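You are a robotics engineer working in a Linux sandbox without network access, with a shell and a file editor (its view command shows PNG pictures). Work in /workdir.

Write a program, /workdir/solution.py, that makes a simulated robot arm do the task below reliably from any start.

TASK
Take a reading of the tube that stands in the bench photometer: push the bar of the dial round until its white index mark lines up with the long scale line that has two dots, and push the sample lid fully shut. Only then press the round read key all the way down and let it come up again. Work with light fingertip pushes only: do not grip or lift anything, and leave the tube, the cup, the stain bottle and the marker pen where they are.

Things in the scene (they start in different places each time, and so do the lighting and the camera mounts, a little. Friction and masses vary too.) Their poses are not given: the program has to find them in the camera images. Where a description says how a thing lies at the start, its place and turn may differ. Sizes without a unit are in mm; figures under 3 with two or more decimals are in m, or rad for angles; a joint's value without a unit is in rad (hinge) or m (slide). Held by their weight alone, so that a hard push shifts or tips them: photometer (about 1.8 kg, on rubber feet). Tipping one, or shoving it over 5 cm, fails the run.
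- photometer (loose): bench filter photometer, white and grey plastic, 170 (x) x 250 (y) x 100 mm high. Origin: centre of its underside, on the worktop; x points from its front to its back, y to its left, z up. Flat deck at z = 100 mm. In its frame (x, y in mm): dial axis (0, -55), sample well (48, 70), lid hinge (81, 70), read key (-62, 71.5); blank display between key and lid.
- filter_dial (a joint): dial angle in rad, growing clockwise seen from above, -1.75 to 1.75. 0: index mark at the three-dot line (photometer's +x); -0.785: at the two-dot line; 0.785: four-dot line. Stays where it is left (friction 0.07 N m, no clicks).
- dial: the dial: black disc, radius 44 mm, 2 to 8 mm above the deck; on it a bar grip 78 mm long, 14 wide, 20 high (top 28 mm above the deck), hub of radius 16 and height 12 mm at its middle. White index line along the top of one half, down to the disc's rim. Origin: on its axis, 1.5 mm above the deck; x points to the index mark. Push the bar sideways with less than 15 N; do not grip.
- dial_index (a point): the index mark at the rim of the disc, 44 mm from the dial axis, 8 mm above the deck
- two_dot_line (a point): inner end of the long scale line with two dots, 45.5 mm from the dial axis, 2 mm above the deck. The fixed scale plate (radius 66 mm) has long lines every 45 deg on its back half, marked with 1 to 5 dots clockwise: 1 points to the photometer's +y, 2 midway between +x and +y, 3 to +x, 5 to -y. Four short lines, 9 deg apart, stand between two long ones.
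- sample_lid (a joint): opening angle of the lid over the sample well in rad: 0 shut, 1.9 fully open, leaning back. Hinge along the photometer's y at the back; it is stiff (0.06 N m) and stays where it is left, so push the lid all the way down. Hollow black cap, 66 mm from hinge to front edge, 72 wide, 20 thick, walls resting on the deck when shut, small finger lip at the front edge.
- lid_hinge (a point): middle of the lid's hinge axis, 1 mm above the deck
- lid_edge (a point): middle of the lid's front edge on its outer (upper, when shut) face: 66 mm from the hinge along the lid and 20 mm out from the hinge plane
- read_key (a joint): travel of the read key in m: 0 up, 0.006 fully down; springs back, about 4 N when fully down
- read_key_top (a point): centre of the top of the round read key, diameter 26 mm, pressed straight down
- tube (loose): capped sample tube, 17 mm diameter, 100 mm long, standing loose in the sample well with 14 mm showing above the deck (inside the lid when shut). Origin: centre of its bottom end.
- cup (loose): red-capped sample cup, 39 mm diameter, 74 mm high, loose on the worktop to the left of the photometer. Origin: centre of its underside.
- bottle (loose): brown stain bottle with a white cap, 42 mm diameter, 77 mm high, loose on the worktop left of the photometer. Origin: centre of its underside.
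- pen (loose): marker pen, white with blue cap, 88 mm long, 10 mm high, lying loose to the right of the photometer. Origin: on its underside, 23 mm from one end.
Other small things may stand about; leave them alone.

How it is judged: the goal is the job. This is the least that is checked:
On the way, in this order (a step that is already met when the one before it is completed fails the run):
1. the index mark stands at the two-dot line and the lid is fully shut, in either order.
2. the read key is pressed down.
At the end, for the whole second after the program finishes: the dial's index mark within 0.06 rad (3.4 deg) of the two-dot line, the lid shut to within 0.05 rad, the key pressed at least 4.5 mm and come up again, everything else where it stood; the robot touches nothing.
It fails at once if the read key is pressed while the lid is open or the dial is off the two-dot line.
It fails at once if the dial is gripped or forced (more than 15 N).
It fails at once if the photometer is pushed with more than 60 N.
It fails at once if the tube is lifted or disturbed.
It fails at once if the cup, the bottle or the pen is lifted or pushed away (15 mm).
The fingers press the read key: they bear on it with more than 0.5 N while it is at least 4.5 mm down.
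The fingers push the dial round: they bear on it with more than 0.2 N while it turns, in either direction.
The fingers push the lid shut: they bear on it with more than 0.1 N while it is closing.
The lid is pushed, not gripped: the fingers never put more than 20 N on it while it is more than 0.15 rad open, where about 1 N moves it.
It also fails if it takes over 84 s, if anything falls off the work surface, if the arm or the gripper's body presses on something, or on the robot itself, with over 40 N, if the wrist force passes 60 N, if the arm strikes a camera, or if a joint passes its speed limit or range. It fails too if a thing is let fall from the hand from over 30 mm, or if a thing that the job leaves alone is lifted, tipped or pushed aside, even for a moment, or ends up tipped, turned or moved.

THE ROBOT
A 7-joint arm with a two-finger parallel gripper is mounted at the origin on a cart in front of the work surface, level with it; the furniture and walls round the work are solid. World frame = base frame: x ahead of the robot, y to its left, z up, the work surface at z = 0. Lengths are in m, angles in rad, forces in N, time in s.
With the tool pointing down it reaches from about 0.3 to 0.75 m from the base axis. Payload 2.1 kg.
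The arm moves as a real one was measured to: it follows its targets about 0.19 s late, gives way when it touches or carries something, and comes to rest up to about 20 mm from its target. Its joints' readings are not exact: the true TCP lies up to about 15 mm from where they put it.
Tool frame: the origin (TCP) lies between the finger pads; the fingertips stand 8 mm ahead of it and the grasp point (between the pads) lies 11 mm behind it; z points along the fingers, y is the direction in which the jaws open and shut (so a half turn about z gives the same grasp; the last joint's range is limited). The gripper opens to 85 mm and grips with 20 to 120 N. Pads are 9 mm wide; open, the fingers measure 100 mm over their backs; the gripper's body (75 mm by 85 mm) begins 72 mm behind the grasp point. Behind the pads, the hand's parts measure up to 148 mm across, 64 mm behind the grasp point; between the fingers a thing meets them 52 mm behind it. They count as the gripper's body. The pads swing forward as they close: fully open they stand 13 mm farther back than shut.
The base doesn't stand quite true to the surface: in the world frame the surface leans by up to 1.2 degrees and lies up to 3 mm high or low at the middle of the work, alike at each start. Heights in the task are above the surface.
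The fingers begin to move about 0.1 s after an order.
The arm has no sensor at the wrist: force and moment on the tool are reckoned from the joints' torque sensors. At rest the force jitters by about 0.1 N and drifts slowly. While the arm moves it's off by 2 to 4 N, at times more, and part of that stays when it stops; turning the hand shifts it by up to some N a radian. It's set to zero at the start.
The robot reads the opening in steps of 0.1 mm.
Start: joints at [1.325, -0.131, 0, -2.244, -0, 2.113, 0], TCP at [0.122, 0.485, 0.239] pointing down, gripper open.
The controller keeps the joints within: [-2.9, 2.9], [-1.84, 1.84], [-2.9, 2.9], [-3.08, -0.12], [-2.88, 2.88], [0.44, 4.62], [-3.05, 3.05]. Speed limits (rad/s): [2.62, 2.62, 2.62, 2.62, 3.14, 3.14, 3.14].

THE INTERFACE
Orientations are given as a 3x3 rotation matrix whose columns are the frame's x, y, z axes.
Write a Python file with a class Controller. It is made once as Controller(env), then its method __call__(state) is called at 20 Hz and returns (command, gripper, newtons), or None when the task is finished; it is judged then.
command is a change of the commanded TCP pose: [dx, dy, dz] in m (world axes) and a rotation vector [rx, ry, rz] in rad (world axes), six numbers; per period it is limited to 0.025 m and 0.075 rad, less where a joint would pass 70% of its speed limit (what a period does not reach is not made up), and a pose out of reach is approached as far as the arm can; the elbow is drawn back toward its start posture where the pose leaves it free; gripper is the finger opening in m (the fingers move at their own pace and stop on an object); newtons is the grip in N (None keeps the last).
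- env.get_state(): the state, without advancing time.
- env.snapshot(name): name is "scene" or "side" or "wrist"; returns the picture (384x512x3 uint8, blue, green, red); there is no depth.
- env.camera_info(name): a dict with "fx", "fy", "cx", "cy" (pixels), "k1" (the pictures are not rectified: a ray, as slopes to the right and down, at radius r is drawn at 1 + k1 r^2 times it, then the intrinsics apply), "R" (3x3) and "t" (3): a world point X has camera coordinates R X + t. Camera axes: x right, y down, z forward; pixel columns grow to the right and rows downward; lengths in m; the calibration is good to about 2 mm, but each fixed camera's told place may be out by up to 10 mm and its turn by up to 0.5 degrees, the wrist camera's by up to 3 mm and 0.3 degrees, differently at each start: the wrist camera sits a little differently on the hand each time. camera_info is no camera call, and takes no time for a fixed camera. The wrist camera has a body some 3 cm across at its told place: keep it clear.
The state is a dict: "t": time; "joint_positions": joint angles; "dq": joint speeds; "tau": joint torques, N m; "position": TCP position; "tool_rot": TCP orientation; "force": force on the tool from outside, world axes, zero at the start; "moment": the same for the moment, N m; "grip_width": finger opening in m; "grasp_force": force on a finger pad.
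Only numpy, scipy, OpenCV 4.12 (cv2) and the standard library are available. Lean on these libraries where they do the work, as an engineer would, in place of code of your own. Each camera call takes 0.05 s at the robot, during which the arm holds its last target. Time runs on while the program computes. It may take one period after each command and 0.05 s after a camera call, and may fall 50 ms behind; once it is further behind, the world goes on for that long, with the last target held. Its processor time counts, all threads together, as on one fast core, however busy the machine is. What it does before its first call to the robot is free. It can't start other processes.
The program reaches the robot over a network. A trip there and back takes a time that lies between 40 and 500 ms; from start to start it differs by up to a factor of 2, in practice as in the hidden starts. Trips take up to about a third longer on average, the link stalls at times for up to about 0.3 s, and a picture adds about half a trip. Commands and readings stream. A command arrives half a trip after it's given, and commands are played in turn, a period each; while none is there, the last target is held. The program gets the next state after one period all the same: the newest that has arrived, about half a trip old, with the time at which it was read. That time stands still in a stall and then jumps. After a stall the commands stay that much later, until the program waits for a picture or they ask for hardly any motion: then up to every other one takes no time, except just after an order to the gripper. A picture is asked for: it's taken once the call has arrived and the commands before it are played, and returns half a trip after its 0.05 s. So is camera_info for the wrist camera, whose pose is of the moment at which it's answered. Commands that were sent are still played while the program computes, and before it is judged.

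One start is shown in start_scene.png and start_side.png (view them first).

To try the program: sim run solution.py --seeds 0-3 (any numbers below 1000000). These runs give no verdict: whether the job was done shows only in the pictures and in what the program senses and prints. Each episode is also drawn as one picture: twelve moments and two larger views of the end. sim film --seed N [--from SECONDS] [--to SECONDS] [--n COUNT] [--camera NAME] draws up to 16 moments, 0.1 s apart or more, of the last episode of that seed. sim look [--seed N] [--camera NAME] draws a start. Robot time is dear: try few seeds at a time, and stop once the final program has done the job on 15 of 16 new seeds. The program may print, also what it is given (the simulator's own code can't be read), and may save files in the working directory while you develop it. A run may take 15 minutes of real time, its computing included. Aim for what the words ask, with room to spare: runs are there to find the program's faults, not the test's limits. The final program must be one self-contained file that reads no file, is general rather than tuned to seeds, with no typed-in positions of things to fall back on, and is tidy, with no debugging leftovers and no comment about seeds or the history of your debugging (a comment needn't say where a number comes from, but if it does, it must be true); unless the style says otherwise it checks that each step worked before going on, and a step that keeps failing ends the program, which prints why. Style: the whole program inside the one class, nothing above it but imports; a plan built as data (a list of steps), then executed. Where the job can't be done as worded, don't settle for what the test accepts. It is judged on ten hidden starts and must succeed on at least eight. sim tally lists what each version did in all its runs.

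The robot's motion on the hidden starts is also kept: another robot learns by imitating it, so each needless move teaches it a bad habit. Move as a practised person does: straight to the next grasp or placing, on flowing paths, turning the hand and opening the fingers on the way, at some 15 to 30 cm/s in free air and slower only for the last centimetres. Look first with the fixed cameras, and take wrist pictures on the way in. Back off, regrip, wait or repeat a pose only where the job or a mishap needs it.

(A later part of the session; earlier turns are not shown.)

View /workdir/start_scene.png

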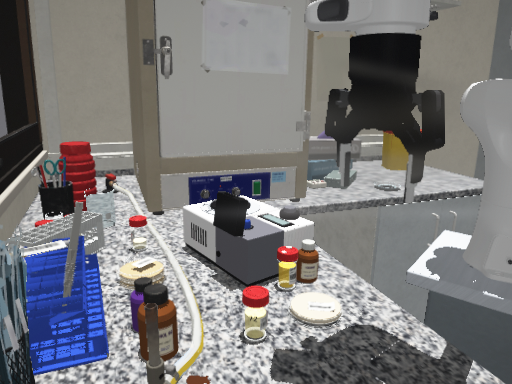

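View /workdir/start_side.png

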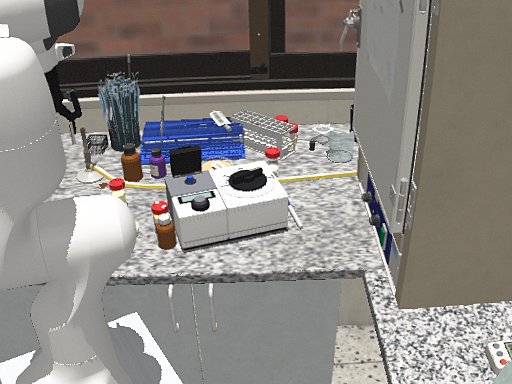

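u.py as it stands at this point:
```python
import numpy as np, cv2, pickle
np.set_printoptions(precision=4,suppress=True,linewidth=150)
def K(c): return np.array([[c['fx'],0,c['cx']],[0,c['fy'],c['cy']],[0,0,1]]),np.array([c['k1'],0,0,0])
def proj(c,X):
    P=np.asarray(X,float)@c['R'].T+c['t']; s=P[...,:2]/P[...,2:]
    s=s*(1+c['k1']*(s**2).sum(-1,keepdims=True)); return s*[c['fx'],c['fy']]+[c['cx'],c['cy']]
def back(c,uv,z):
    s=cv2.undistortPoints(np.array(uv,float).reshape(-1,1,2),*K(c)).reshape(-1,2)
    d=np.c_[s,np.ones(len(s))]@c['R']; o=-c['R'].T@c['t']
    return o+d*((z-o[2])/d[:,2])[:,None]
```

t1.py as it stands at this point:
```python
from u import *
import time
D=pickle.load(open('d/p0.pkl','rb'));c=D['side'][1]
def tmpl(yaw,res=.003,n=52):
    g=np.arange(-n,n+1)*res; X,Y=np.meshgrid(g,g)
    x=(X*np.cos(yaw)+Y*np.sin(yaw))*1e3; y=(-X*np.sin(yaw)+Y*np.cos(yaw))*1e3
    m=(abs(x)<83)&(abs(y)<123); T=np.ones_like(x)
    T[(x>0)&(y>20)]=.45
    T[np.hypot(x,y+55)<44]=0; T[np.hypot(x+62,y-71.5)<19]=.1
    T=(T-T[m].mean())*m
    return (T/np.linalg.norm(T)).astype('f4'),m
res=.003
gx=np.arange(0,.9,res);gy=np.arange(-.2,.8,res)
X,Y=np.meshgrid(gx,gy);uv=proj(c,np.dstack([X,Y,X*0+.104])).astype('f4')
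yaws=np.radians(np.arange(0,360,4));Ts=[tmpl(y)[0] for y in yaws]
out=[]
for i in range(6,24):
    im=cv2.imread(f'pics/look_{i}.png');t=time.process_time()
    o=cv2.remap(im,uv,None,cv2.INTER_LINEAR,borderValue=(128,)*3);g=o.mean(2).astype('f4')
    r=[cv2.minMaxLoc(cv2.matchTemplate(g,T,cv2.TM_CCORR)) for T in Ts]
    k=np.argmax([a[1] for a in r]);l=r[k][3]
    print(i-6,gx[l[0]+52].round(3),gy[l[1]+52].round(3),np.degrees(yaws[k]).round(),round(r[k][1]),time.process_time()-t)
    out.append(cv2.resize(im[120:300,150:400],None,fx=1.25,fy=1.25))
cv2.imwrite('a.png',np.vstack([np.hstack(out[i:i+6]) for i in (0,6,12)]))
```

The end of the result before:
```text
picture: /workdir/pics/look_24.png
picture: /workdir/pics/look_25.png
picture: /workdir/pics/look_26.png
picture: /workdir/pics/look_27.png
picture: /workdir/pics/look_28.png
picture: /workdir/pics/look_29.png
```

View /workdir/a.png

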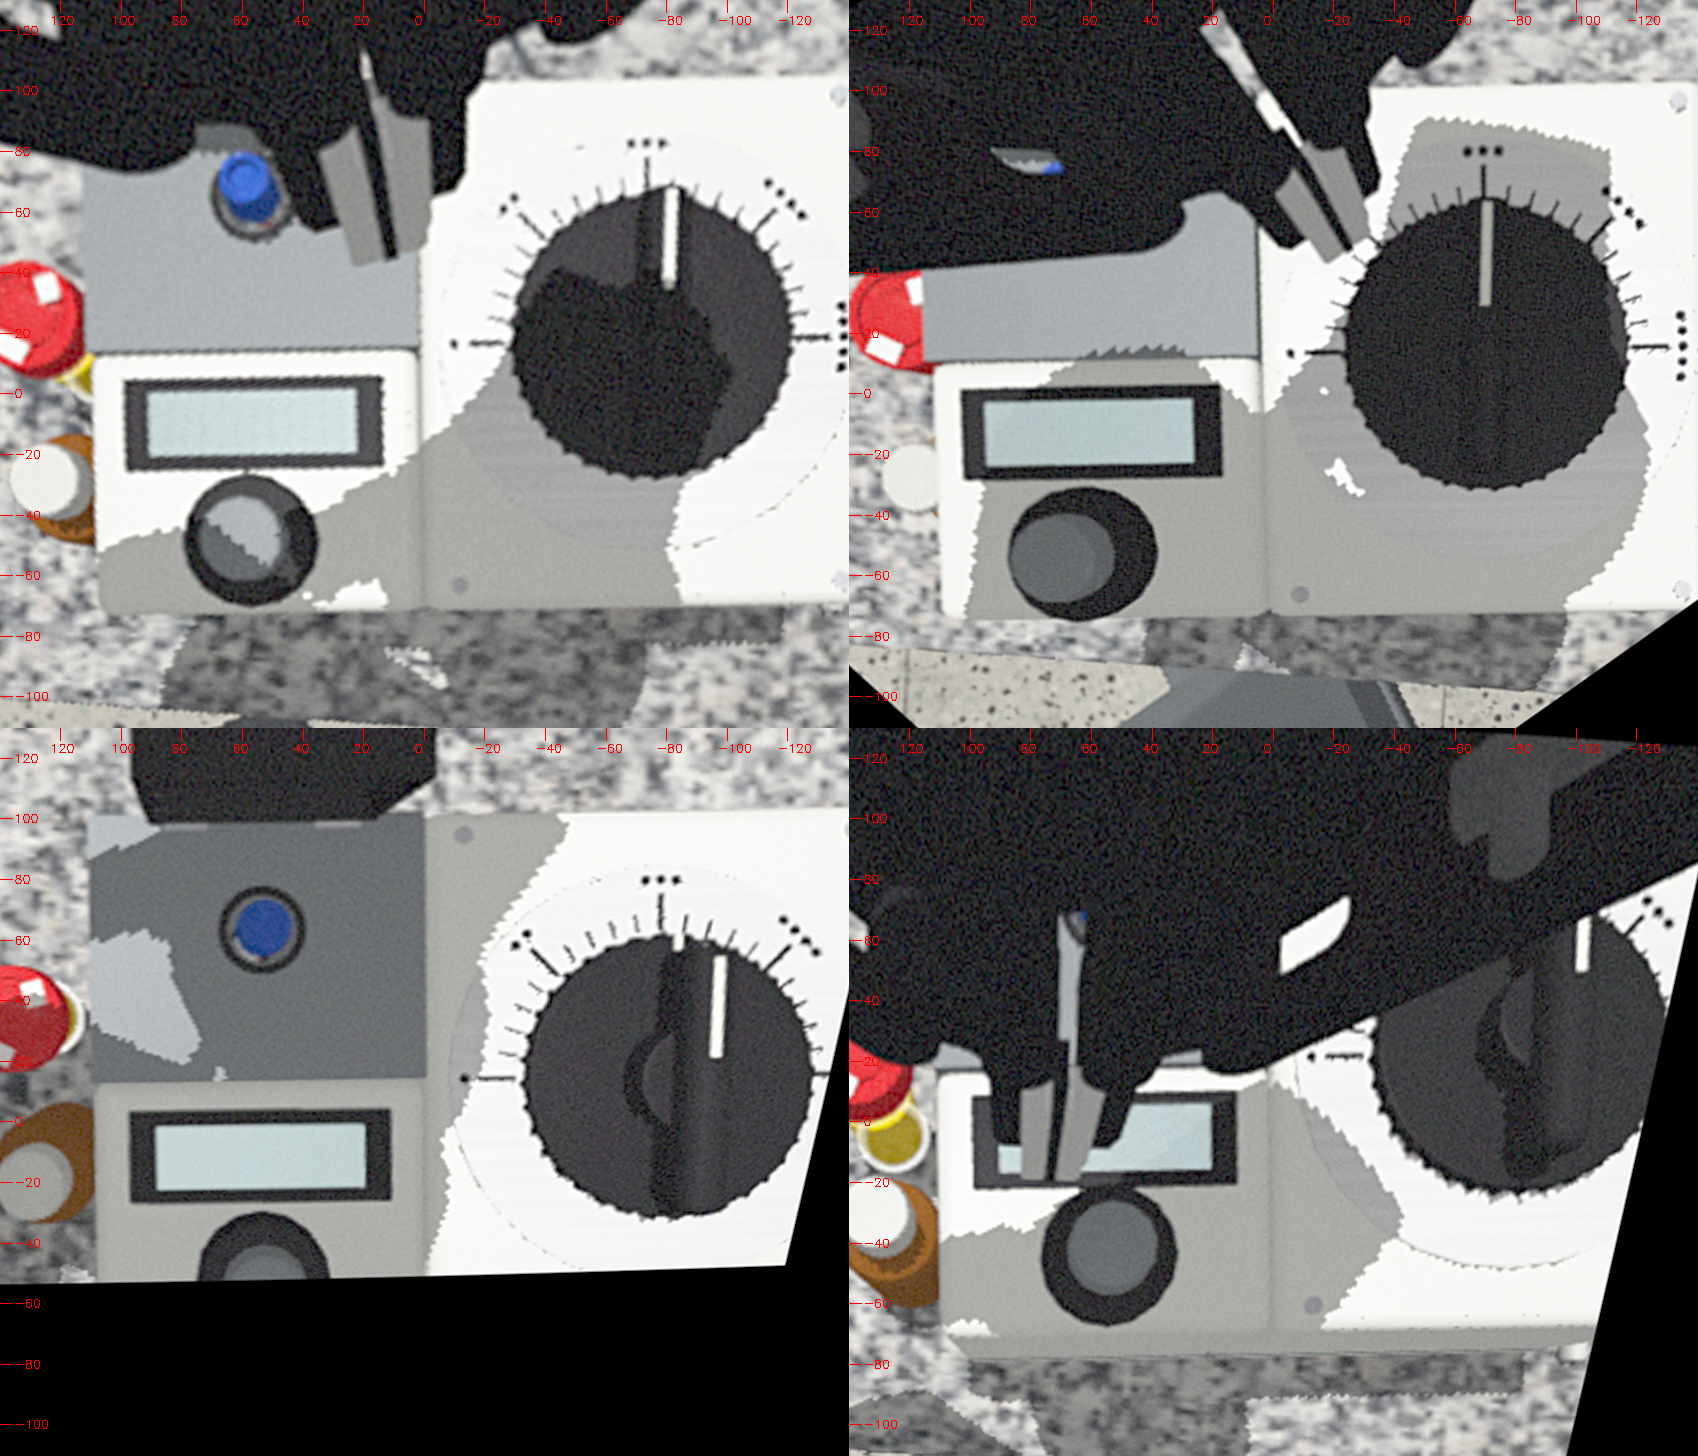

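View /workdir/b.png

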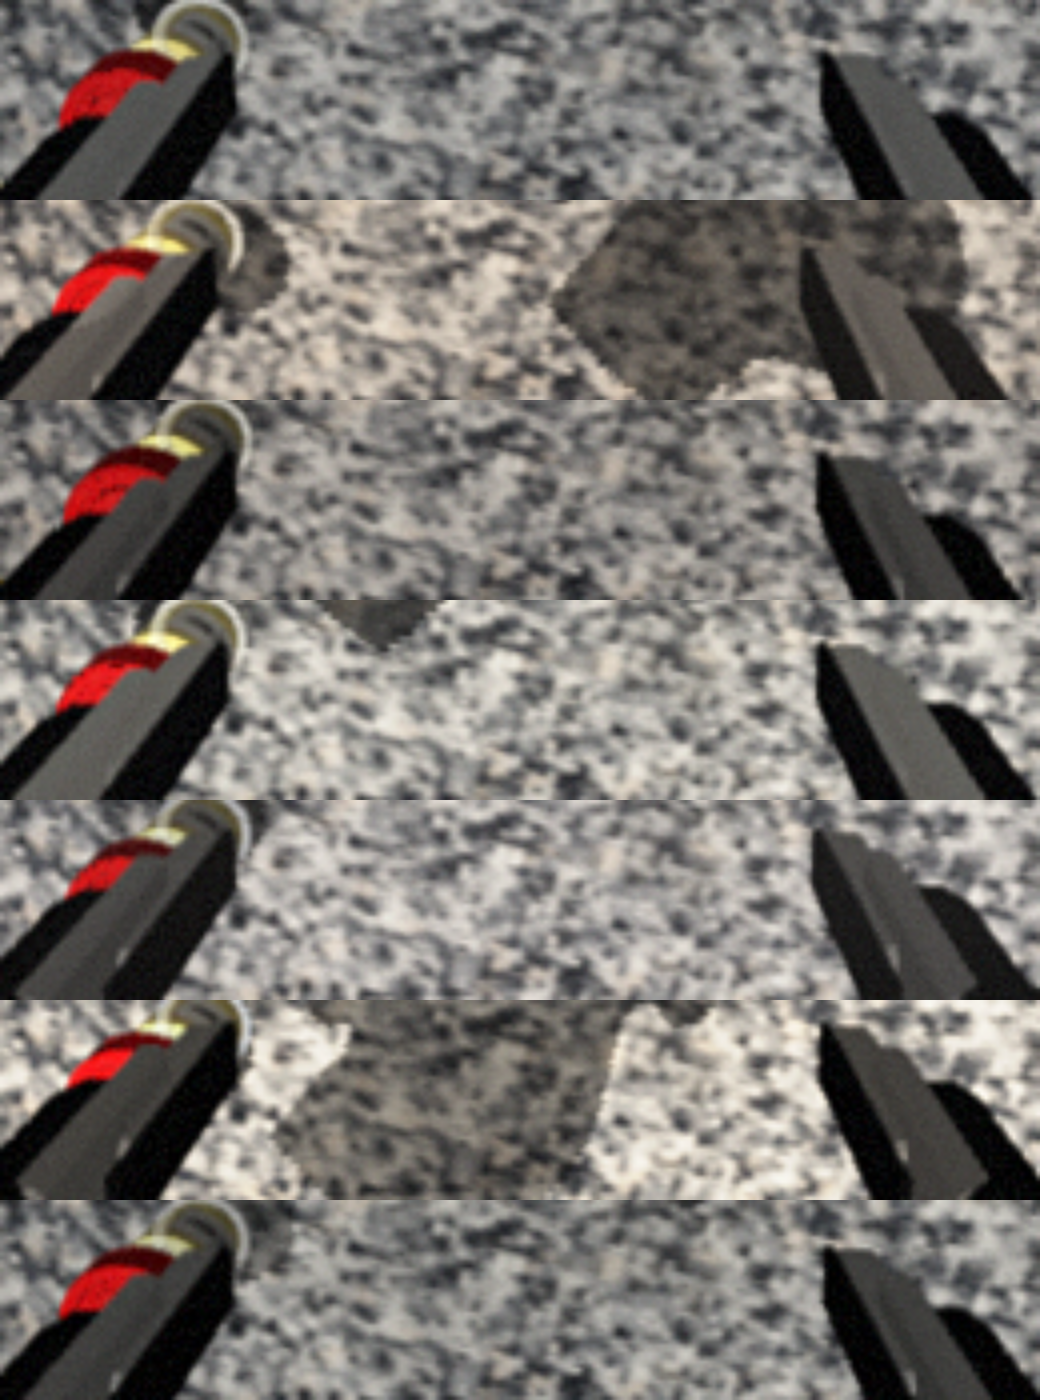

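```bash
cd /workdir; cat > t3.py <<'E'
from u import *
from scipy.spatial.transform import Rotation as Ro
from scipy.optimize import least_squares
from scipy.ndimage import map_coordinates
L,P=pickle.load(open('d/q.pkl','rb'))
# edges: point, normal dark->bright, group
def circle(c,r,n,sg=1,a0=0,a1=2*np.pi):
    a=np.linspace(a0,a1,n,endpoint=False);N=np.c_[np.cos(a),np.sin(a),0*a];return np.array(c)+r*N,sg*N
def rect(cx,cy,hx,hy,z,sg):
    p=[];n=[]
    for s in(-1,1):
        for t in np.linspace(-.85,.85,14):p.append((cx+s*hx,cy+t*hy,z));n.append((s*sg,0,0))
        for t in np.linspace(-.7,.7,6):p.append((cx+t*hx,cy+s*hy,z));n.append((0,s*sg,0))
    return np.array(p),np.array(n,float)
names='rd dx dy ihx ihy ohx ohy dz rc rw zw'.split()
m0=np.array([44.3,-26,71.5,11,35,15,43,1,21.5,14,1.])
def model(m,eye):
    rd,dx,dy,ihx,ihy,ohx,ohy,dz,rc,rw,zw=m
    p,n=circle((0,-55,8),rd,72); p[((eye-p)*n).sum(1)>0,2]=2
    E=[(p,n),rect(dx,dy,ihx,ihy,dz,-1),rect(dx,dy,ohx,ohy,dz,1),circle((-62,71.5,0),rc,32),circle((48,70,zw),rw,20)]
    E.append((np.array([(85,y,-1) for y in range(-115,10,8)],float),np.array([(-1,0,0)]*16,float)))
    return np.vstack([e[0] for e in E]),np.vstack([e[1] for e in E]),np.concatenate([[i]*len(e[0]) for i,e in enumerate(E)])
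M=Ro.from_euler('z',65,degrees=True)
def W(x,p): return (Ro.from_rotvec(x[:3])*M).apply(p*1e-3)+x[3:]
M0=Ro.from_euler('z',64,degrees=True)
X=[np.r_[0,0,0,M0.apply(np.array(o)*1e-3)+[.456,.256,.1]] for o in [(17,-19,0),(15,-15,0),(15,-15,0),(14,-18,0),(19,-17,0)]]
m=m0.copy()
for w in (8,4,3,2,2):
    obs=[]
    for x,(im,c,a,b) in zip(X,P[1:]):
        eye=(Ro.from_rotvec(x[:3])*M).inv().apply(-c['R'].T@c['t']-x[3:])*1e3
        p,n,g=model(m,eye);uv=proj(c,W(x,p));t=proj(c,W(x,p+np.cross(n,[0,0,1])*.1))-uv;nn=t[:,::-1]*[1,-1];nn/=np.linalg.norm(nn,axis=1)[:,None]
        nn*=np.sign(((proj(c,W(x,p+n*.1))-uv)*nn).sum(1))[:,None]
        s=np.arange(-w-1,w+1.01,.25);S=uv[:,None]+s[None,:,None]*nn[:,None]
        G=cv2.GaussianBlur(im.mean(2),(0,0),.7);pr=map_coordinates(G,[S[...,1],S[...,0]],order=1,mode='nearest');d=pr[:,8:]-pr[:,:-8];k=d.argmax(1)
        ok=(d.max(1)>20)&(k>0)&(k<d.shape[1]-1)&(uv[:,1]>3)&(uv[:,0]>3)&(uv[:,1]<225+np.clip(abs(uv[:,0]-242)-25,0,40))
        ok&=~((g==3)&(((eye-p)*n).sum(1)<0))
        obs.append((eye,uv+s[k+4,None]*nn,nn,ok,g))
    def f(v):
        r=[]
        for i,(eye,q,nn,ok,g) in enumerate(obs):
            r.append(((proj(P[i+1][1],W(v[6*i:6*i+6],model(v[30:],eye)[0]))-q)*nn).sum(1)[ok]); r.append(v[6*i:6*i+2]/.02*.3)
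        return np.concatenate(r+[(v[30:]-m0)*.1])
    o=least_squares(f,np.r_[np.ravel(X),m],loss='cauchy',f_scale=.5,x_scale=[.01]*3*0+[.01,.01,.01,.001,.001,.001]*5+[1]*len(m));X=o.x[:30].reshape(5,6);m=o.x[30:]
    print(dict(zip(names,m.round(2))),np.median(abs(o.fun)))
print(X)
out=[]
for x,(im,c,a,b),(eye,q,nn,ok,g) in zip(X,P[1:],obs):
    r=cv2.resize((255*(im/255.)**.5).astype('u1'),None,fx=4,fy=4,interpolation=cv2.INTER_CUBIC)
    for z,col in((12,(0,255,0)),(16,(255,0,0)),(20,(0,0,255))):
        for u in proj(c,W(x,circle((-62,71.5,z),13,24)[0])): cv2.circle(r,tuple(((u+.5)*4-.5).round().astype(int)),1,col,-1)
    u=((proj(c,W(x,np.array([-62,71.5,10])))+.5)*4).astype(int); r=cv2.copyMakeBorder(r,200,200,200,200,0)
    out.append(r[u[1]:u[1]+400,u[0]:u[0]+400])
    # triangulate pads
cv2.imwrite('a.png',np.hstack([out[i] for i in (0,1,2,4)]))
E
python3 t3.py
```

View /workdir/a.png

```text
{'rd': np.float64(43.85), 'dx': np.float64(-24.17), 'dy': np.float64(71.6), 'ihx': np.float64(10.14), 'ihy': np.float64(33.25), 'ohx': np.float64(14.87), 'ohy': np.float64(41.83), 'dz': np.float64(0.56), 'rc': np.float64(20.31), 'rw': np.float64(14.07), 'zw': np.float64(-4.2)} 0.24605597349164454
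{'rd': np.float64(43.78), 'dx': np.float64(-23.94), 'dy': np.float64(71.59), 'ihx': np.float64(10.15), 'ihy': np.float64(33.22), 'ohx': np.float64(14.87), 'ohy': np.float64(41.76), 'dz': np.float64(0.48), 'rc': np.float64(20.45), 'rw': np.float64(14.13), 'zw': np.float64(-3.62)} 0.22697254651010948
{'rd': np.float64(43.75), 'dx': np.float64(-23.93), 'dy': np.float64(71.53), 'ihx': np.float64(10.14), 'ihy': np.float64(33.21), 'ohx': np.float64(14.86), 'ohy': np.float64(41.75), 'dz': np.float64(0.36), 'rc': np.float64(20.5), 'rw': np.float64(14.06), 'zw': np.float64(-2.7)} 0.2406863504801495
{'rd': np.float64(43.76), 'dx': np.float64(-23.96), 'dy': np.float64(71.55), 'ihx': np.float64(10.14), 'ihy': np.float64(33.21), 'ohx': np.float64(14.86), 'ohy': np.float64(41.78), 'dz': np.float64(0.43), 'rc': np.float64(20.45), 'rw': np.float64(14.09), 'zw': np.float64(-3.28)} 0.24197068028565552
{'rd': np.float64(43.76), 'dx': np.float64(-23.95), 'dy': np.float64(71.5), 'ihx': np.float64(10.14), 'ihy': np.float64(33.2), 'ohx': np.float64(14.86), 'ohy': np.float64(41.75), 'dz': np.float64(0.4), 'rc': np.float64(20.48), 'rw': np.float64(14.07), 'zw': np.float64(-2.86)} 0.24426137334601555
[[ 0.001  -0.0056 -0.0034  0.4767  0.261   0.1089]
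 [ 0.0124 -0.0004 -0.0007  0.4749  0.2599  0.1073]
 [ 0.0053 -0.0046 -0.0019  0.4748  0.26    0.1074]
 [ 0.0223  0.0034 -0.0069  0.4772  0.2624  0.1097]
 [ 0.0287 -0.0127 -0.0015  0.4752  0.263   0.1109]]
```

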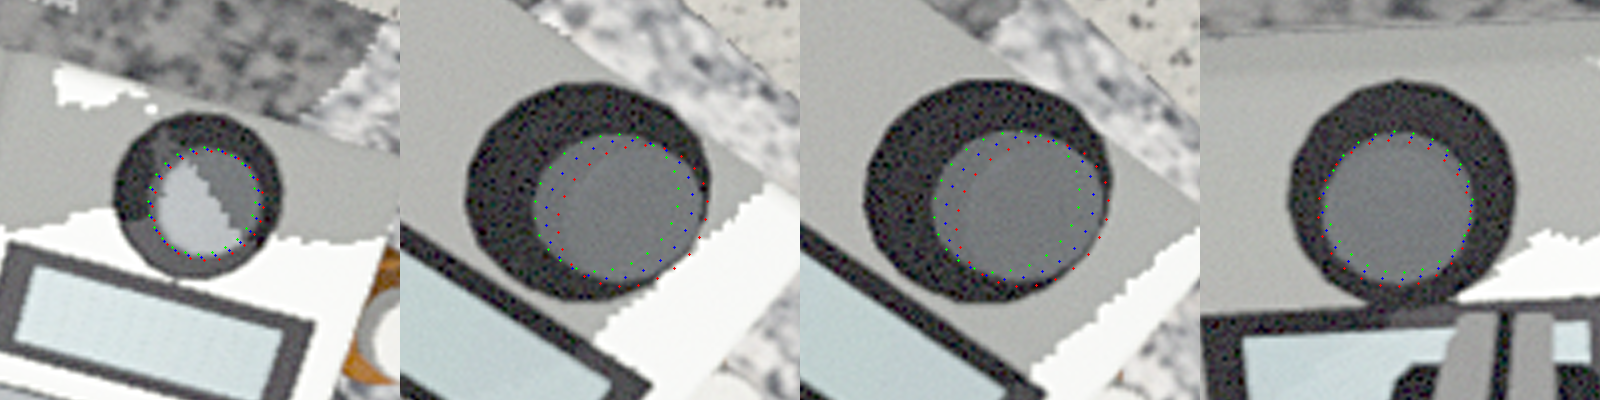

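```bash
cd /workdir; cat > solution.py <<'E'
import cv2
import numpy as np
from scipy.ndimage import gaussian_filter1d, map_coordinates
from scipy.optimize import least_squares
from scipy.spatial.transform import Rotation


class Controller:
    """Takes a photometer reading with the shut fingers: lid, dial, read key.

    Places are fingertip places in the deck frame: the photometer's axes with
    the origin lifted to its deck. Lengths are in m. A bearing is the direction
    of the index mark, anticlockwise from the photometer's +x.
    """

    PERIOD = 0.05
    TRIES = 3

    # The photometer.
    DECK_HEIGHT = 0.100
    DIAL_AXIS = np.array([0.0, -0.055, 0.0])
    DIAL_RADIUS = 0.044
    BAR_TOP = 0.028
    BAR_HALF_WIDTH = 0.007
    TWO_DOT_BEARING = np.pi / 4
    HINGE = np.array([0.081, 0.070, 0.001])
    LID_THICKNESS = 0.020
    KEY_TOP = np.array([-0.062, 0.0715, 0.018])
    KEY_TRAVEL = 0.006
    COLLAR_RADIUS = 0.0205
    DISPLAY_CENTRE = np.array([-0.024, 0.0715, 0.0005])
    DISPLAY_GLASS = (0.0101, 0.0332)      # half sizes
    DISPLAY_FRAME = (0.0149, 0.0418)

    # The shut hand.
    GRIP_FORCE = 40.0
    TIP_AHEAD = 0.008
    TIP_HALF_SIZE = np.array([0.0045, 0.0075])
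    HAND_OUTLINE = np.array([             # in the wrist picture, with a margin
        (0, 358), (125, 280), (160, 260), (206, 258), (214, 232), (223, 232),
        (225, 218), (262, 218), (264, 232), (273, 232), (279, 258), (325, 262),
        (365, 280), (474, 345), (474, 384), (0, 384)], np.int32)

    # The motion.
    TRAVEL_SPEED = 0.28
    ACCELERATION = 0.6
    HOVER_HEIGHT = 0.055
    BUMP_FORCE = 11.0
    VIEWPOINT = np.array([0.120, 0.080, 0.125])
    LID_LEVER = 0.048                     # from the hinge to the fingertip
    DIAL_LEVER = 0.030                    # from the dial axis to the fingertip
    DIAL_PUSH_HEIGHT = 0.017
    DIAL_HAND_YAW = 0.55                  # the camera looks along the set bar
    DIAL_LAST_STRETCH = 0.22              # rad, pushed under the camera's eye
    DIAL_AIM = 0.018                      # rad, close enough to stop pushing
    DIAL_ACCEPT = 0.038                   # rad, close enough to take the reading

    def __init__(self, env):
        self.env = env
        self.side_templates = self.deck_templates(np.radians(np.arange(0, 360, 5)), 0.004)
        self.clear_view = np.ones((384, 512), np.uint8)
        cv2.fillPoly(self.clear_view, [self.HAND_OUTLINE], 0)

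        self.state = env.get_state()
        self.fresh = True
        self.wrist = self.camera_on_hand()
        self.deck_rot = self.deck_pos = self.bearing = None
        self.tip_shortfall = 0.0

        # The commanded fingertip place is goal + trim; trim takes up the arm's sag.
        self.goal = self.tip(self.state)
        self.trim = np.zeros(3)
        self.trail = []
        self.sent_pos = self.state["position"].copy()
        self.sent_rot = self.state["tool_rot"].copy()
        self.yaw = np.arctan2(self.sent_rot[1, 0], self.sent_rot[0, 0])

        # Each step: its name, its action, the step to go on with if it fails.
        self.plan = [
            ("find the photometer", self.find_photometer, "find the photometer"),
            ("look it over", self.look_over, "look it over"),
            ("shut the lid", self.shut_lid, "look it over"),
            ("set the dial", self.set_dial, "set the dial"),
            ("check the dial", self.check_dial, "set the dial"),
            ("press the key", self.press_key, "check the dial"),
        ]
        self.commands = self.execute()

    def __call__(self, state):
        self.fresh = state["t"] > self.state["t"]
        self.state = state
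        command = next(self.commands, None)
        return None if command is None else (command, 0.0, self.GRIP_FORCE)

    def execute(self):
        """Runs the plan. A step raises RuntimeError when its check fails."""
        names = [name for name, _, _ in self.plan]
        failures = dict.fromkeys(names, 0)
        index = 0
        while index < len(self.plan):
            name, action, resume = self.plan[index]
            try:
                yield from action()
                index += 1
            except RuntimeError as fault:
                failures[name] += 1
                print(f"Could not {name}: {fault}.")
                yield from self.rise_clear()
                if failures[name] == self.TRIES:
                    print(f"Giving up: '{name}' failed {self.TRIES} times.")
                    return
                index = names.index(resume)
        print("Reading taken.")

    # ------------------------------------------------------------------ steps

    def find_photometer(self):
        picture = self.env.snapshot("side")
        self.match_deck(picture, self.env.camera_info("side"), self.side_templates,
                        centre=np.array([0.35, 0.2]), reach=0.55, step=0.004)
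        yield self.command()

    def look_over(self):
        yield from self.move([(self.VIEWPOINT, self.TRAVEL_SPEED)], hand_yaw=0.0)
        yield from self.hold(2)
        picture, camera, _ = self.wrist_picture()
        yaws = self.deck_yaw() + np.radians(np.arange(-9, 10, 3))
        self.match_deck(picture, camera, self.deck_templates(yaws, 0.002),
                        centre=self.deck_pos[:2], reach=0.22, step=0.002, valid=self.clear_view)
        self.fit_deck(picture, camera, rough=True)
        self.bearing = self.read_bearing(picture, camera)
        if self.bearing is None:
            raise RuntimeError("the dial's index line is not to be seen")

    def shut_lid(self):
        """Comes down behind the open lid, follows its arc and presses it home."""
        path = [(self.HINGE + (0.062, 0, 0.085), 0.18), (self.HINGE + (0.062, 0, 0.046), 0.15)]
        path += [(self.lid_contact(angle), 0.10) for angle in np.linspace(1.6, 0.15, 12)]
        yield from self.move(path, end_speed=0.03)
        shut = self.lid_contact(0.0)
        stop_height = yield from self.press(shut, force=6.0)
        if abs(stop_height - shut[2]) > 0.007:
            raise RuntimeError(f"it stopped {1e3 * (stop_height - shut[2]):.0f} mm from shut")
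        self.tip_shortfall += stop_height - shut[2]

    def set_dial(self):
        """Comes down beside the bar's index end and pushes it round to the line."""
        way = np.sign(self.TWO_DOT_BEARING - self.bearing)
        above = self.at_height(self.bar_contact(self.bearing, way, gap=0.011), self.HOVER_HEIGHT)
        yield from self.hop(above, self.DIAL_HAND_YAW)
        self.observe()
        to_go = way * (self.TWO_DOT_BEARING - self.bearing)
        if abs(to_go) < self.DIAL_AIM:
            return
        if to_go < 0:
            raise RuntimeError("the finger is on the wrong side of the bar")

        beside = self.bar_contact(self.bearing, way, gap=0.011)
        pause = self.TWO_DOT_BEARING - way * self.DIAL_LAST_STRETCH
        sweep = np.linspace(self.bearing, pause, 14) if to_go > self.DIAL_LAST_STRETCH else [pause]
        path = [(self.at_height(beside, 0.040), 0.10), (beside, 0.07)]
        path += [(self.bar_contact(bearing, way), 0.05) for bearing in sweep]
        yield from self.move(path, rounding=0.003)
        yield from self.hold(3)

        for _ in range(6):
            tip, seen = self.observe()
            if not seen:
                raise RuntimeError("the index line is hidden")
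            to_go = way * (self.TWO_DOT_BEARING - self.bearing)
            if to_go < self.DIAL_AIM:
                break
            yield from self.nudge(tip, to_go, way)
        yield from self.leave_bar(way)
        if abs(to_go) > self.DIAL_ACCEPT:
            raise RuntimeError(f"the index mark is {abs(to_go):.3f} rad off the line")

    def check_dial(self):
        """Looks at the untouched dial from above the key."""
        yield from self.hop(self.at_height(self.KEY_TOP, 0.048), self.DIAL_HAND_YAW)
        _, seen = self.observe()
        if not seen:
            raise RuntimeError("the index line is hidden")
        error = abs(self.TWO_DOT_BEARING - self.bearing)
        if error > self.DIAL_ACCEPT:
            raise RuntimeError(f"the index mark is {error:.3f} rad off the line")

    def press_key(self):
        bottom = self.KEY_TOP - (0, 0, self.KEY_TRAVEL)
        yield from self.move([(self.KEY_TOP + (0, 0, 0.006), 0.08)], end_speed=0.03)
        stop_height = yield from self.press(bottom, force=8.0)
        if abs(stop_height - bottom[2]) > 0.004:
            raise RuntimeError(f"it stopped {1e3 * (stop_height - bottom[2]):.0f} mm from fully down")
        yield from self.move([(self.at_height(self.KEY_TOP, 0.075), 0.15)], guarded=False)
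        yield from self.hold(4)

    # --------------------------------------------------------------- geometry

    @staticmethod
    def at_height(place, height):
        return np.array([place[0], place[1], height])

    @staticmethod
    def direction(angle):
        return np.stack([np.cos(angle), np.sin(angle), np.zeros_like(angle)], axis=-1)

    def tip(self, state):
        return state["position"] + self.TIP_AHEAD * state["tool_rot"][:, 2]

    def deck_yaw(self):
        return np.arctan2(self.deck_rot[1, 0], self.deck_rot[0, 0])

    def to_world(self, place):
        """Where the arm must report its fingertip for it to be at this place."""
        return self.deck_rot @ (place + (0, 0, self.tip_shortfall)) + self.deck_pos

    def to_deck(self, point):
        return self.deck_rot.T @ (point - self.deck_pos) - (0, 0, self.tip_shortfall)

    def lid_contact(self, angle):
        """Fingertip place whose front edge lies on the lid's outer face."""
        along = np.array([-np.cos(angle), 0, np.sin(angle)])
        out = np.array([np.sin(angle), 0, np.cos(angle)])
        return (self.HINGE + self.LID_LEVER * along + self.LID_THICKNESS * out
                + (self.TIP_HALF_SIZE[0], 0, 0))

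    def bar_contact(self, bearing, way, gap=0.0):
        """Fingertip place against the bar, for turning it this way (+1 anticlockwise)."""
        skew = bearing - self.DIAL_HAND_YAW
        standoff = self.BAR_HALF_WIDTH + gap + self.TIP_HALF_SIZE @ np.abs([np.sin(skew), np.cos(skew)])
        place = (self.DIAL_AXIS + self.DIAL_LEVER * self.direction(bearing)
                 - way * standoff * self.direction(bearing + np.pi / 2))
        return self.at_height(place, self.DIAL_PUSH_HEIGHT)

    # ----------------------------------------------------------------- motion

    def command(self, free=None):
        """One period's command towards the goal; no trimming along `free`.

        The arm runs late by a varying time, so it is trimmed towards the nearest
        point of the stretch of its goal's trail where it should be by now.
        """
        self.trail = self.trail[-9:] + [self.goal.copy()]
        if self.fresh and len(self.trail) == 10:
            tip, first, last = self.tip(self.state), self.trail[0], self.trail[5]
            stretch = np.array(self.trail[:6])
            fine = np.linspace(stretch[:-1], stretch[1:], 8).reshape(-1, 3)
            error = fine[np.linalg.norm(fine - tip, axis=1).argmin()] - tip
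            if free is not None:
                error -= free * (error @ free)
            speed = np.linalg.norm(last - first) / (5 * self.PERIOD)
            gain = 2.5 / (1 + (speed / 0.12) ** 2)
            self.trim += gain * self.PERIOD * np.clip(error, -0.006, 0.006)
            self.trim = np.clip(self.trim, -0.025, 0.025)

        c, s = np.cos(self.yaw), np.sin(self.yaw)
        rot = np.array([[c, s, 0], [s, -c, 0], [0, 0, -1]])
        shift = self.goal + self.trim - self.TIP_AHEAD * rot[:, 2] - self.sent_pos
        turn = Rotation.from_matrix(rot @ self.sent_rot.T).as_rotvec()
        shift *= 0.02 / max(np.linalg.norm(shift), 0.02)
        turn *= 0.06 / max(np.linalg.norm(turn), 0.06)
        self.sent_pos = self.sent_pos + shift
        self.sent_rot = Rotation.from_rotvec(turn).as_matrix() @ self.sent_rot
        return np.r_[shift, turn]

    def hold(self, periods):
        for _ in range(periods):
            yield self.command()

    def move(self, path, hand_yaw=None, end_speed=0.0, rounding=0.006, guarded=True):
        """Flows through (place, speed) waypoints, turning the hand on the way."""
        corners = np.array([self.goal] + [self.to_world(place) for place, _ in path])
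        marks = np.r_[0, np.cumsum(np.linalg.norm(np.diff(corners, axis=0), axis=1) + 1e-6)]
        along, step = np.linspace(0, marks[-1], int(marks[-1] / 0.001) + 3, retstep=True)
        points = np.column_stack([np.interp(along, marks, axis) for axis in corners.T])
        sigma = min(rounding / step, len(along) / 4)
        pad = int(4 * sigma) + 1
        padded = np.pad(points, ((pad, pad), (0, 0)), "reflect", reflect_type="odd")
        points = gaussian_filter1d(padded, sigma, axis=0)[pad:-pad]

        turn = 0.0 if hand_yaw is None else self.deck_yaw() + hand_yaw - self.yaw
        turn = (turn + np.pi) % (2 * np.pi) - np.pi
        limit = np.array([speed for _, speed in path])[np.searchsorted(marks[1:-1], along)]
        limit = np.minimum(limit, marks[-1] / max(abs(turn), 1e-6))
        bend = np.linalg.norm(np.diff(points, 2, axis=0), axis=1) / step ** 2
        limit[1:-1] = np.minimum(limit[1:-1], np.sqrt(self.ACCELERATION / (bend + 1e-6)))
        limit[0], limit[-1] = 0.0, end_speed
        room = 2 * self.ACCELERATION * np.abs(along[:, None] - along)
        speed = np.sqrt((limit ** 2 + room).min(axis=1))
        times = np.r_[0, np.cumsum(2 * step / (speed[1:] + speed[:-1]))]

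        start_yaw, rest_force = self.yaw, self.state["force"]
        for time in np.linspace(0, times[-1], int(times[-1] / self.PERIOD) + 2)[1:]:
            if guarded and np.linalg.norm(self.state["force"] - rest_force) > self.BUMP_FORCE:
                raise RuntimeError("the hand bumped into something")
            self.goal = np.array([np.interp(time, times, axis) for axis in points.T])
            self.yaw = start_yaw + turn * np.interp(time, times, along) / marks[-1]
            yield self.command()

    def hop(self, place, hand_yaw):
        """Arcs over the things on the deck to hover at a place."""
        here = self.to_deck(self.goal)
        path = [(place, self.TRAVEL_SPEED)]
        if here[2] < 0.040:
            path.insert(0, (self.at_height(here, self.HOVER_HEIGHT), 0.15))
        yield from self.move(path, hand_yaw, rounding=0.010, guarded=False)
        yield from self.hold(3)

    def press(self, stop, force):
        """Pushes down on an expected stop until the force is met; returns the height reached."""
        up = self.deck_rot[:, 2]
        rest_force = self.state["force"] @ up
        target = self.to_deck(self.goal)
        while self.state["force"] @ up - rest_force < force:
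            if self.fresh:
                target[:2] += 0.3 * (stop[:2] - target[:2])
                target[2] -= 0.025 * self.PERIOD
            if target[2] < stop[2] - 0.035 or self.to_deck(self.tip(self.state))[2] < stop[2] - 0.008:
                raise RuntimeError("the finger met no stop")
            self.goal = self.to_world(target)
            yield self.command(free=up)
        for _ in range(3):
            yield self.command(free=up)
        self.trail = []
        return self.to_deck(self.tip(self.state))[2]

    def nudge(self, start, angle, way):
        """Creeps on from the fingertip's point `start` until the bar has turned by the angle."""
        stroke = self.deck_rot @ (self.bar_contact(self.bearing + way * angle, way)
                                  - self.bar_contact(self.bearing, way))
        normal = way * self.deck_rot @ self.direction(self.bearing + way * angle + np.pi / 2)
        under_way = [0.0] * 7
        for _ in range(60):
            left = (start + stroke - self.tip(self.state)) @ normal
            if left < 0.0003:
                break
            advance = np.clip(0.3 * (left - sum(under_way)), 0, 0.001) if self.fresh else 0.0
            under_way = under_way[1:] + [advance]
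            self.goal = self.goal + advance * normal
            yield self.command(free=normal)

    def leave_bar(self, way):
        """Takes the load off the bar, so that the finger cannot spring on as it rises."""
        normal = way * self.deck_rot @ self.direction(self.bearing + np.pi / 2)
        lead = (self.trim @ normal) * normal
        self.goal, self.trim, self.trail = self.goal + lead, self.trim - lead, []
        clear = self.to_deck(self.tip(self.state) - 0.010 * normal)
        yield from self.move([(clear + (0, 0, 0.003), 0.10)], end_speed=0.05, guarded=False)

    def rise_clear(self):
        """After a fault: drops any load and lifts the fingertip clear of the deck."""
        if self.deck_pos is None:
            yield from self.hold(5)
            return
        self.goal, self.trim, self.trail = self.tip(self.state), np.zeros(3), []
        here = self.to_deck(self.goal)
        height = max(here[2], self.HOVER_HEIGHT if here[1] < 0.01 or here[0] < 0 else 0.095)
        yield from self.move([(self.at_height(here, height), 0.12)], guarded=False)
        yield from self.hold(5)

    # ----------------------------------------------------------------- vision

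    def camera_on_hand(self):
        """The wrist camera's calibration with R and t taken from the tool frame."""
        camera = dict(self.env.camera_info("wrist"))
        camera["t"] = camera["R"] @ self.state["position"] + camera["t"]
        camera["R"] = camera["R"] @ self.state["tool_rot"]
        return camera

    def wrist_picture(self):
        """A picture, with the camera and the fingertip as they stood when it was taken."""
        before = self.state
        picture = self.env.snapshot("wrist")
        self.state = after = self.env.get_state()
        self.trail += [self.goal.copy()] * 4
        rot = after["tool_rot"]
        position = after["position"] + 0.1 * (before["position"] - after["position"])
        camera = dict(self.wrist, R=self.wrist["R"] @ rot.T)
        camera["t"] = self.wrist["t"] - camera["R"] @ position
        return picture, camera, position + self.TIP_AHEAD * rot[:, 2]

    def observe(self):
        """Updates the deck and the bearing; returns the fingertip and whether the index showed."""
        picture, camera, tip = self.wrist_picture()
        self.fit_deck(picture, camera)
        bearing = self.read_bearing(picture, camera)
        if bearing is not None:
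            self.bearing = bearing
        return tip, bearing is not None

    @staticmethod
    def project(camera, points):
        seen = points @ camera["R"].T + camera["t"]
        slopes = seen[..., :2] / seen[..., 2:]
        slopes = slopes * (1 + camera["k1"] * np.minimum((slopes ** 2).sum(-1, keepdims=True), 2.0))
        return slopes * (camera["fx"], camera["fy"]) + (camera["cx"], camera["cy"])

    @staticmethod
    def sample(image, pixels, order=1):
        return map_coordinates(image, [pixels[..., 1], pixels[..., 0]], order=order)

    def deck_templates(self, yaws, step):
        """Zero-mean, unit-length top views of the deck, as (yaw, image) pairs."""
        half = round(0.152 / step)
        grid = np.arange(-half, half + 1) * step
        east, north = np.meshgrid(grid, grid)
        templates = []
        for yaw in yaws:
            x, y = east * np.cos(yaw) + north * np.sin(yaw), north * np.cos(yaw) - east * np.sin(yaw)
            shade = np.where((x > 0) & (y > 0.018), 0.6, 1.0)
            shade[np.hypot(x - self.DIAL_AXIS[0], y - self.DIAL_AXIS[1]) < self.DIAL_RADIUS] = 0
            shade[np.hypot(x - self.KEY_TOP[0], y - self.KEY_TOP[1]) < self.COLLAR_RADIUS] = 0.1
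            for (half_x, half_y), value in ((self.DISPLAY_FRAME, 0.1), (self.DISPLAY_GLASS, 0.9)):
                shade[(abs(x - self.DISPLAY_CENTRE[0]) < half_x)
                      & (abs(y - self.DISPLAY_CENTRE[1]) < half_y)] = value
            inside = (abs(x) < 0.083) & (abs(y) < 0.123)
            shade = (shade - shade[inside].mean()) * inside
            templates.append((yaw, (shade / np.linalg.norm(shade)).astype(np.float32), inside))
        return templates

    def match_deck(self, picture, camera, templates, centre, reach, step, valid=None):
        """Rough deck pose: the best template match in the picture's view from above."""
        grid = np.arange(-reach, reach, step)
        x, y = np.meshgrid(centre[0] + grid, centre[1] + grid)
        pixels = self.project(camera, np.dstack([x, y, np.full_like(x, self.DECK_HEIGHT + 0.004)]))
        shown = self.sample(np.ones(picture.shape[:2]) if valid is None else valid, pixels, 0) > 0
        view = self.sample(np.sqrt(picture.mean(axis=2)), pixels)
        view = np.where(shown, view, view[shown].mean()).astype(np.float32)
        peaks = [cv2.minMaxLoc(cv2.matchTemplate(view, image, cv2.TM_CCORR)) for _, image, _ in templates]
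        best = int(np.argmax([peak[1] for peak in peaks]))
        (yaw, image, inside), (column, row) = templates[best], peaks[best][3]
        size = len(image)
        likeness = np.corrcoef(view[row:row + size, column:column + size][inside], image[inside])[0, 1]
        if not likeness > 0.45:
            raise RuntimeError("nothing in the picture looks like its deck")
        middle = (row + size // 2, column + size // 2)
        self.deck_pos = np.array([x[middle], y[middle], self.DECK_HEIGHT])
        self.deck_rot = Rotation.from_euler("z", yaw).as_matrix()

    def deck_edges(self, eye):
        """Points on the deck's black outlines as seen from `eye`, with dark-to-light normals."""
        normals = self.direction(np.linspace(0, 2 * np.pi, 64, endpoint=False))
        rim = self.DIAL_AXIS + 0.0438 * normals
        rim[:, 2] = np.where(((eye - rim) * normals).sum(1) > 0, 0.002, 0.008)
        edges = [(rim, normals)]

        collar = self.at_height(self.KEY_TOP, 0) + self.COLLAR_RADIUS * normals[::2]
        near = ((eye - collar) * normals[::2]).sum(1) > -0.2 * eye[2]
        edges.append((collar[near], normals[::2][near]))

        for half, outward in ((self.DISPLAY_GLASS, -1), (self.DISPLAY_FRAME, 1)):
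            for axis, count in ((0, 12), (1, 5)):
                normal, tangent = np.eye(3)[axis], np.eye(3)[1 - axis]
                run = np.linspace(-0.8, 0.8, count)[:, None] * half[1 - axis] * tangent
                for side in (-normal, normal):
                    edges.append((self.DISPLAY_CENTRE + half[axis] * side + run,
                                  np.tile(outward * side, (count, 1))))

        for bearing in np.radians([-90, -45, 0, 45, 90]):
            line = self.DIAL_AXIS + (0, 0, 0.002) + np.outer([0.052, 0.054, 0.056], self.direction(bearing))
            for side in (-1, 1):
                normal = side * self.direction(bearing + np.pi / 2)
                edges.append((line + 0.0007 * normal, np.tile(normal, (3, 1))))
        return np.vstack([points for points, _ in edges]), np.vstack([normal for _, normal in edges])

    def fit_deck(self, picture, camera, rough=False):
        """Refines the deck pose by fitting its outlines to the edges in a wrist picture."""
        grey = cv2.GaussianBlur(picture.mean(axis=2), (0, 0), 0.7)
        points, normals = self.deck_edges(self.to_deck(-camera["R"].T @ camera["t"]))
        spread = np.array([0.02, 0.02, 0.05, 0.02, 0.02, 0.02] if rough else [0.006] * 3 + [0.004] * 3)

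        def posed(change):
            turn = Rotation.from_rotvec(change[:3] * spread[:3]).as_matrix()
            return turn @ self.deck_rot, self.deck_pos + change[3:] * spread[3:]

        def drawn(change, places):
            rot, pos = posed(change)
            return self.project(camera, places @ rot.T + pos)

        change = np.zeros(6)
        for reach in (10, 5, 2):
            pixels = drawn(change, points)
            tangent = drawn(change, points + 1e-4 * np.cross(normals, (0, 0, 1))) - pixels
            across = tangent[:, ::-1] * (1, -1) / np.linalg.norm(tangent, axis=1, keepdims=True)
            across *= np.sign(((drawn(change, points + 1e-4 * normals) - pixels) * across).sum(1))[:, None]
            offsets = np.arange(-reach - 1, reach + 1.01, 0.25)
            probes = pixels[:, None] + offsets[:, None] * across[:, None]
            profile = self.sample(grey, probes)
            rise = profile[:, 8:] - profile[:, :-8]
            # Weighing by darkness prefers black outlines to the edges of shadows.
            darkness = 1 / (minimum_filter1d(profile, 9, axis=1)[:, :-8] + 30)
            best = (rise * (darkness if reach > 2 else 1)).argmax(axis=1)
            shown = self.sample(self.clear_view, probes, 0).all(axis=1)
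            found = shown & (rise.max(axis=1) > 12) & (best > 0) & (best < rise.shape[1] - 1)
            if found.sum() < 30:
                raise RuntimeError("too little of the deck shows in the wrist picture")
            edge = probes[np.arange(len(best)), best + 4][found]

            def misfit(trial):
                return np.r_[((drawn(trial, points[found]) - edge) * across[found]).sum(1), 0.5 * trial]

            fit = least_squares(misfit, change, loss="cauchy" if reach < 10 else "soft_l1",
                                f_scale=0.25 * reach, max_nfev=12)
            change = fit.x
        if (np.abs(fit.fun[:-6]) < 1.0).sum() < 0.6 * shown.sum():
            raise RuntimeError("the deck's outlines do not fit the wrist picture")
        self.deck_rot, self.deck_pos = posed(change)

    def read_bearing(self, picture, camera):
        """Bearing of the white line on the bar, or None if too little of it shows."""
        grey = picture.mean(axis=2)
        radii = np.arange(0.010, 0.0355, 0.0005)

        def strip(bearings, offsets):
            """Brightness on top of the bar by bearing, radius and offset; NaN where hidden."""
            places = (self.at_height(self.DIAL_AXIS, self.BAR_TOP)
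                      + self.direction(bearings)[:, None, None] * radii[:, None, None]
                      + self.direction(bearings + np.pi / 2)[:, None, None] * offsets[:, None])
            pixels = self.project(camera, places @ self.deck_rot.T + self.deck_pos)
            return np.where(self.sample(self.clear_view, pixels, 0), self.sample(grey, pixels), np.nan)

        bearings = np.arange(-1.85, 1.85, 0.025)
        right, middle, left = np.moveaxis(strip(bearings, np.array([-0.0035, 0, 0.0035])), 2, 0)
        ridge = np.nan_to_num(middle - np.maximum(left, right)).clip(0)
        bearing = bearings[ridge.sum(axis=1).argmax()]

        offsets = np.arange(-0.004, 0.00401, 0.0002)
        cuts = strip(np.array([bearing]), offsets)[0]
        floor, peak = np.maximum(cuts[:, 0], cuts[:, -1]), cuts.max(axis=1)
        good = peak > 1.3 * floor + 12
        if good.sum() < 28:
            return None
        weights = (cuts - (0.7 * floor + 0.3 * peak)[:, None])[good].clip(0)
        centres = weights @ offsets / weights.sum(axis=1)
        dx, dy = cv2.fitLine(1e4 * np.c_[radii[good], centres].astype(np.float32),
                             cv2.DIST_HUBER, 0, 0.01, 0.001)[:2, 0]
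        return bearing + np.arctan(dy / dx)
E
sed -i 's/from scipy.ndimage import gaussian_filter1d, map_coordinates/from scipy.ndimage import gaussian_filter1d, map_coordinates, minimum_filter1d/' solution.py
cat > off.py <<'E'
from u import *
import time
from solution import Controller
from scipy.spatial.transform import Rotation as Ro
L,P=pickle.load(open('d/q.pkl','rb'));D=pickle.load(open('d/p0.pkl','rb'))
class E:
    def get_state(s): return D['st']
    def camera_info(s,n): return D[n][1]
    def snapshot(s,n): return D[n][0]
C=Controller(E())
oc=np.corrcoef
def cc(a,b):
    r=oc(a,b);print('  like',r[0,1].round(2),end=' ');return r
np.corrcoef=cc
for i in range(6,24):
    t=time.process_time();C.match_deck(cv2.imread(f'pics/look_{i}.png'),D['side'][1],C.side_templates,np.array([.35,.2]),.55,.004);print(C.deck_pos,np.degrees(C.deck_yaw()).round(),time.process_time()-t)
for im,c,a,b in P[1:]:
    next(C.find_photometer());t=time.process_time()
    C.match_deck(im,c,C.deck_templates(C.deck_yaw()+np.radians(np.arange(-9,10,3)),.002),C.deck_pos[:2],.22,.002,C.clear_view);print(C.deck_pos,np.degrees(C.deck_yaw()),time.process_time()-t)
    C.fit_deck(im,c,True);print(C.deck_pos,Ro.from_matrix(C.deck_rot).as_euler('xyz'),time.process_time()-t,C.read_bearing(im,c),time.process_time()-t)
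print(np.sort(np.diff([l[0]['t'] for l in L]))[[0,1,2,3,4,-10,-9,-8,-7,-6,-5,-1]])
E
OMP_NUM_THREADS=1 OPENBLAS_NUM_THREADS=1 python3 off.py
```

```text
  like 0.87 [0.456 0.254 0.1  ] 65.0 0.19119942300000003
  like 0.81 [0.552 0.254 0.1  ] 65.0 0.18552566700000006
  like 0.82 [0.52  0.182 0.1  ] 60.0 0.16411317999999997
  like 0.79 [0.496 0.198 0.1  ] 55.0 0.2726511779999998
  like 0.84 [0.42  0.262 0.1  ] 50.0 0.16297627499999967
  like 0.84 [0.536 0.202 0.1  ] 55.0 0.16389821199999988
  like 0.84 [0.496 0.27  0.1  ] 45.0 0.1624090549999999
  like 0.76 [0.508 0.282 0.1  ] 60.0 0.16128366299999986
  like 0.81 [0.448 0.278 0.1  ] 65.0 0.16209420499999982
  like 0.82 [0.44  0.278 0.1  ] 65.0 0.16136470399999991
  like 0.83 [0.48  0.258 0.1  ] 40.0 0.16115925200000003
  like 0.77 [0.516 0.234 0.1  ] 45.0 0.16342413700000025
  like 0.83 [0.44  0.222 0.1  ] 60.0 0.16882284300000006
  like 0.85 [0.44  0.274 0.1  ] 60.0 0.16561045299999977
  like 0.81 [0.464 0.25  0.1  ] 60.0 0.1590280660000003
  like 0.83 [0.5   0.254 0.1  ] 55.0 0.16517155200000033
  like 0.82 [0.588 0.254 0.1  ] 50.0 0.15977731200000012
  like 0.83 [0.572 0.242 0.1  ] 55.0 0.16075405000000043
  like 0.87   like 0.81 [0.478 0.262 0.1  ] 65.0 0.10081273599999996
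[0.4766 0.2609 0.109 ] [-0.0059 -0.0011  1.1304] 0.14445880099999986 -0.0464932221919363 0.16002667799999948
  like 0.87   like 0.77 [0.474 0.26  0.1  ] 65.0 0.0989208460000004
[0.4749 0.2599 0.1076] [-0.0018 -0.0082  1.133 ] 0.14450571999999973 -0.04162786491215886 0.16239925899999985
  like 0.87   like 0.79 [0.474 0.26  0.1  ] 65.0 0.10077134300000079
[0.4748 0.2601 0.1076] [-0.0042 -0.0094  1.1326] 0.15204662300000038 -0.040673996508127974 0.17926973400000001
  like 0.87   like 0.76 [0.48 0.26 0.1 ] 65.0 0.10093409100000006
[0.4772 0.2624 0.1097] [ 0.0116 -0.0285  1.1275] 0.15016535300000022 -0.03853184748441629 0.16454334500000023
  like 0.87   like 0.67 [0.48  0.264 0.1  ] 65.0 0.10364618300000039
[0.4751 0.2629 0.1109] [ 0.0027 -0.0182  1.1324] 0.14590019600000037 None 0.1602720600000005
[0.0083 0.0084 0.0167 0.0333 0.0333 0.0667 0.0667 0.0916 0.0916 0.0917 0.2583 0.3666]
```

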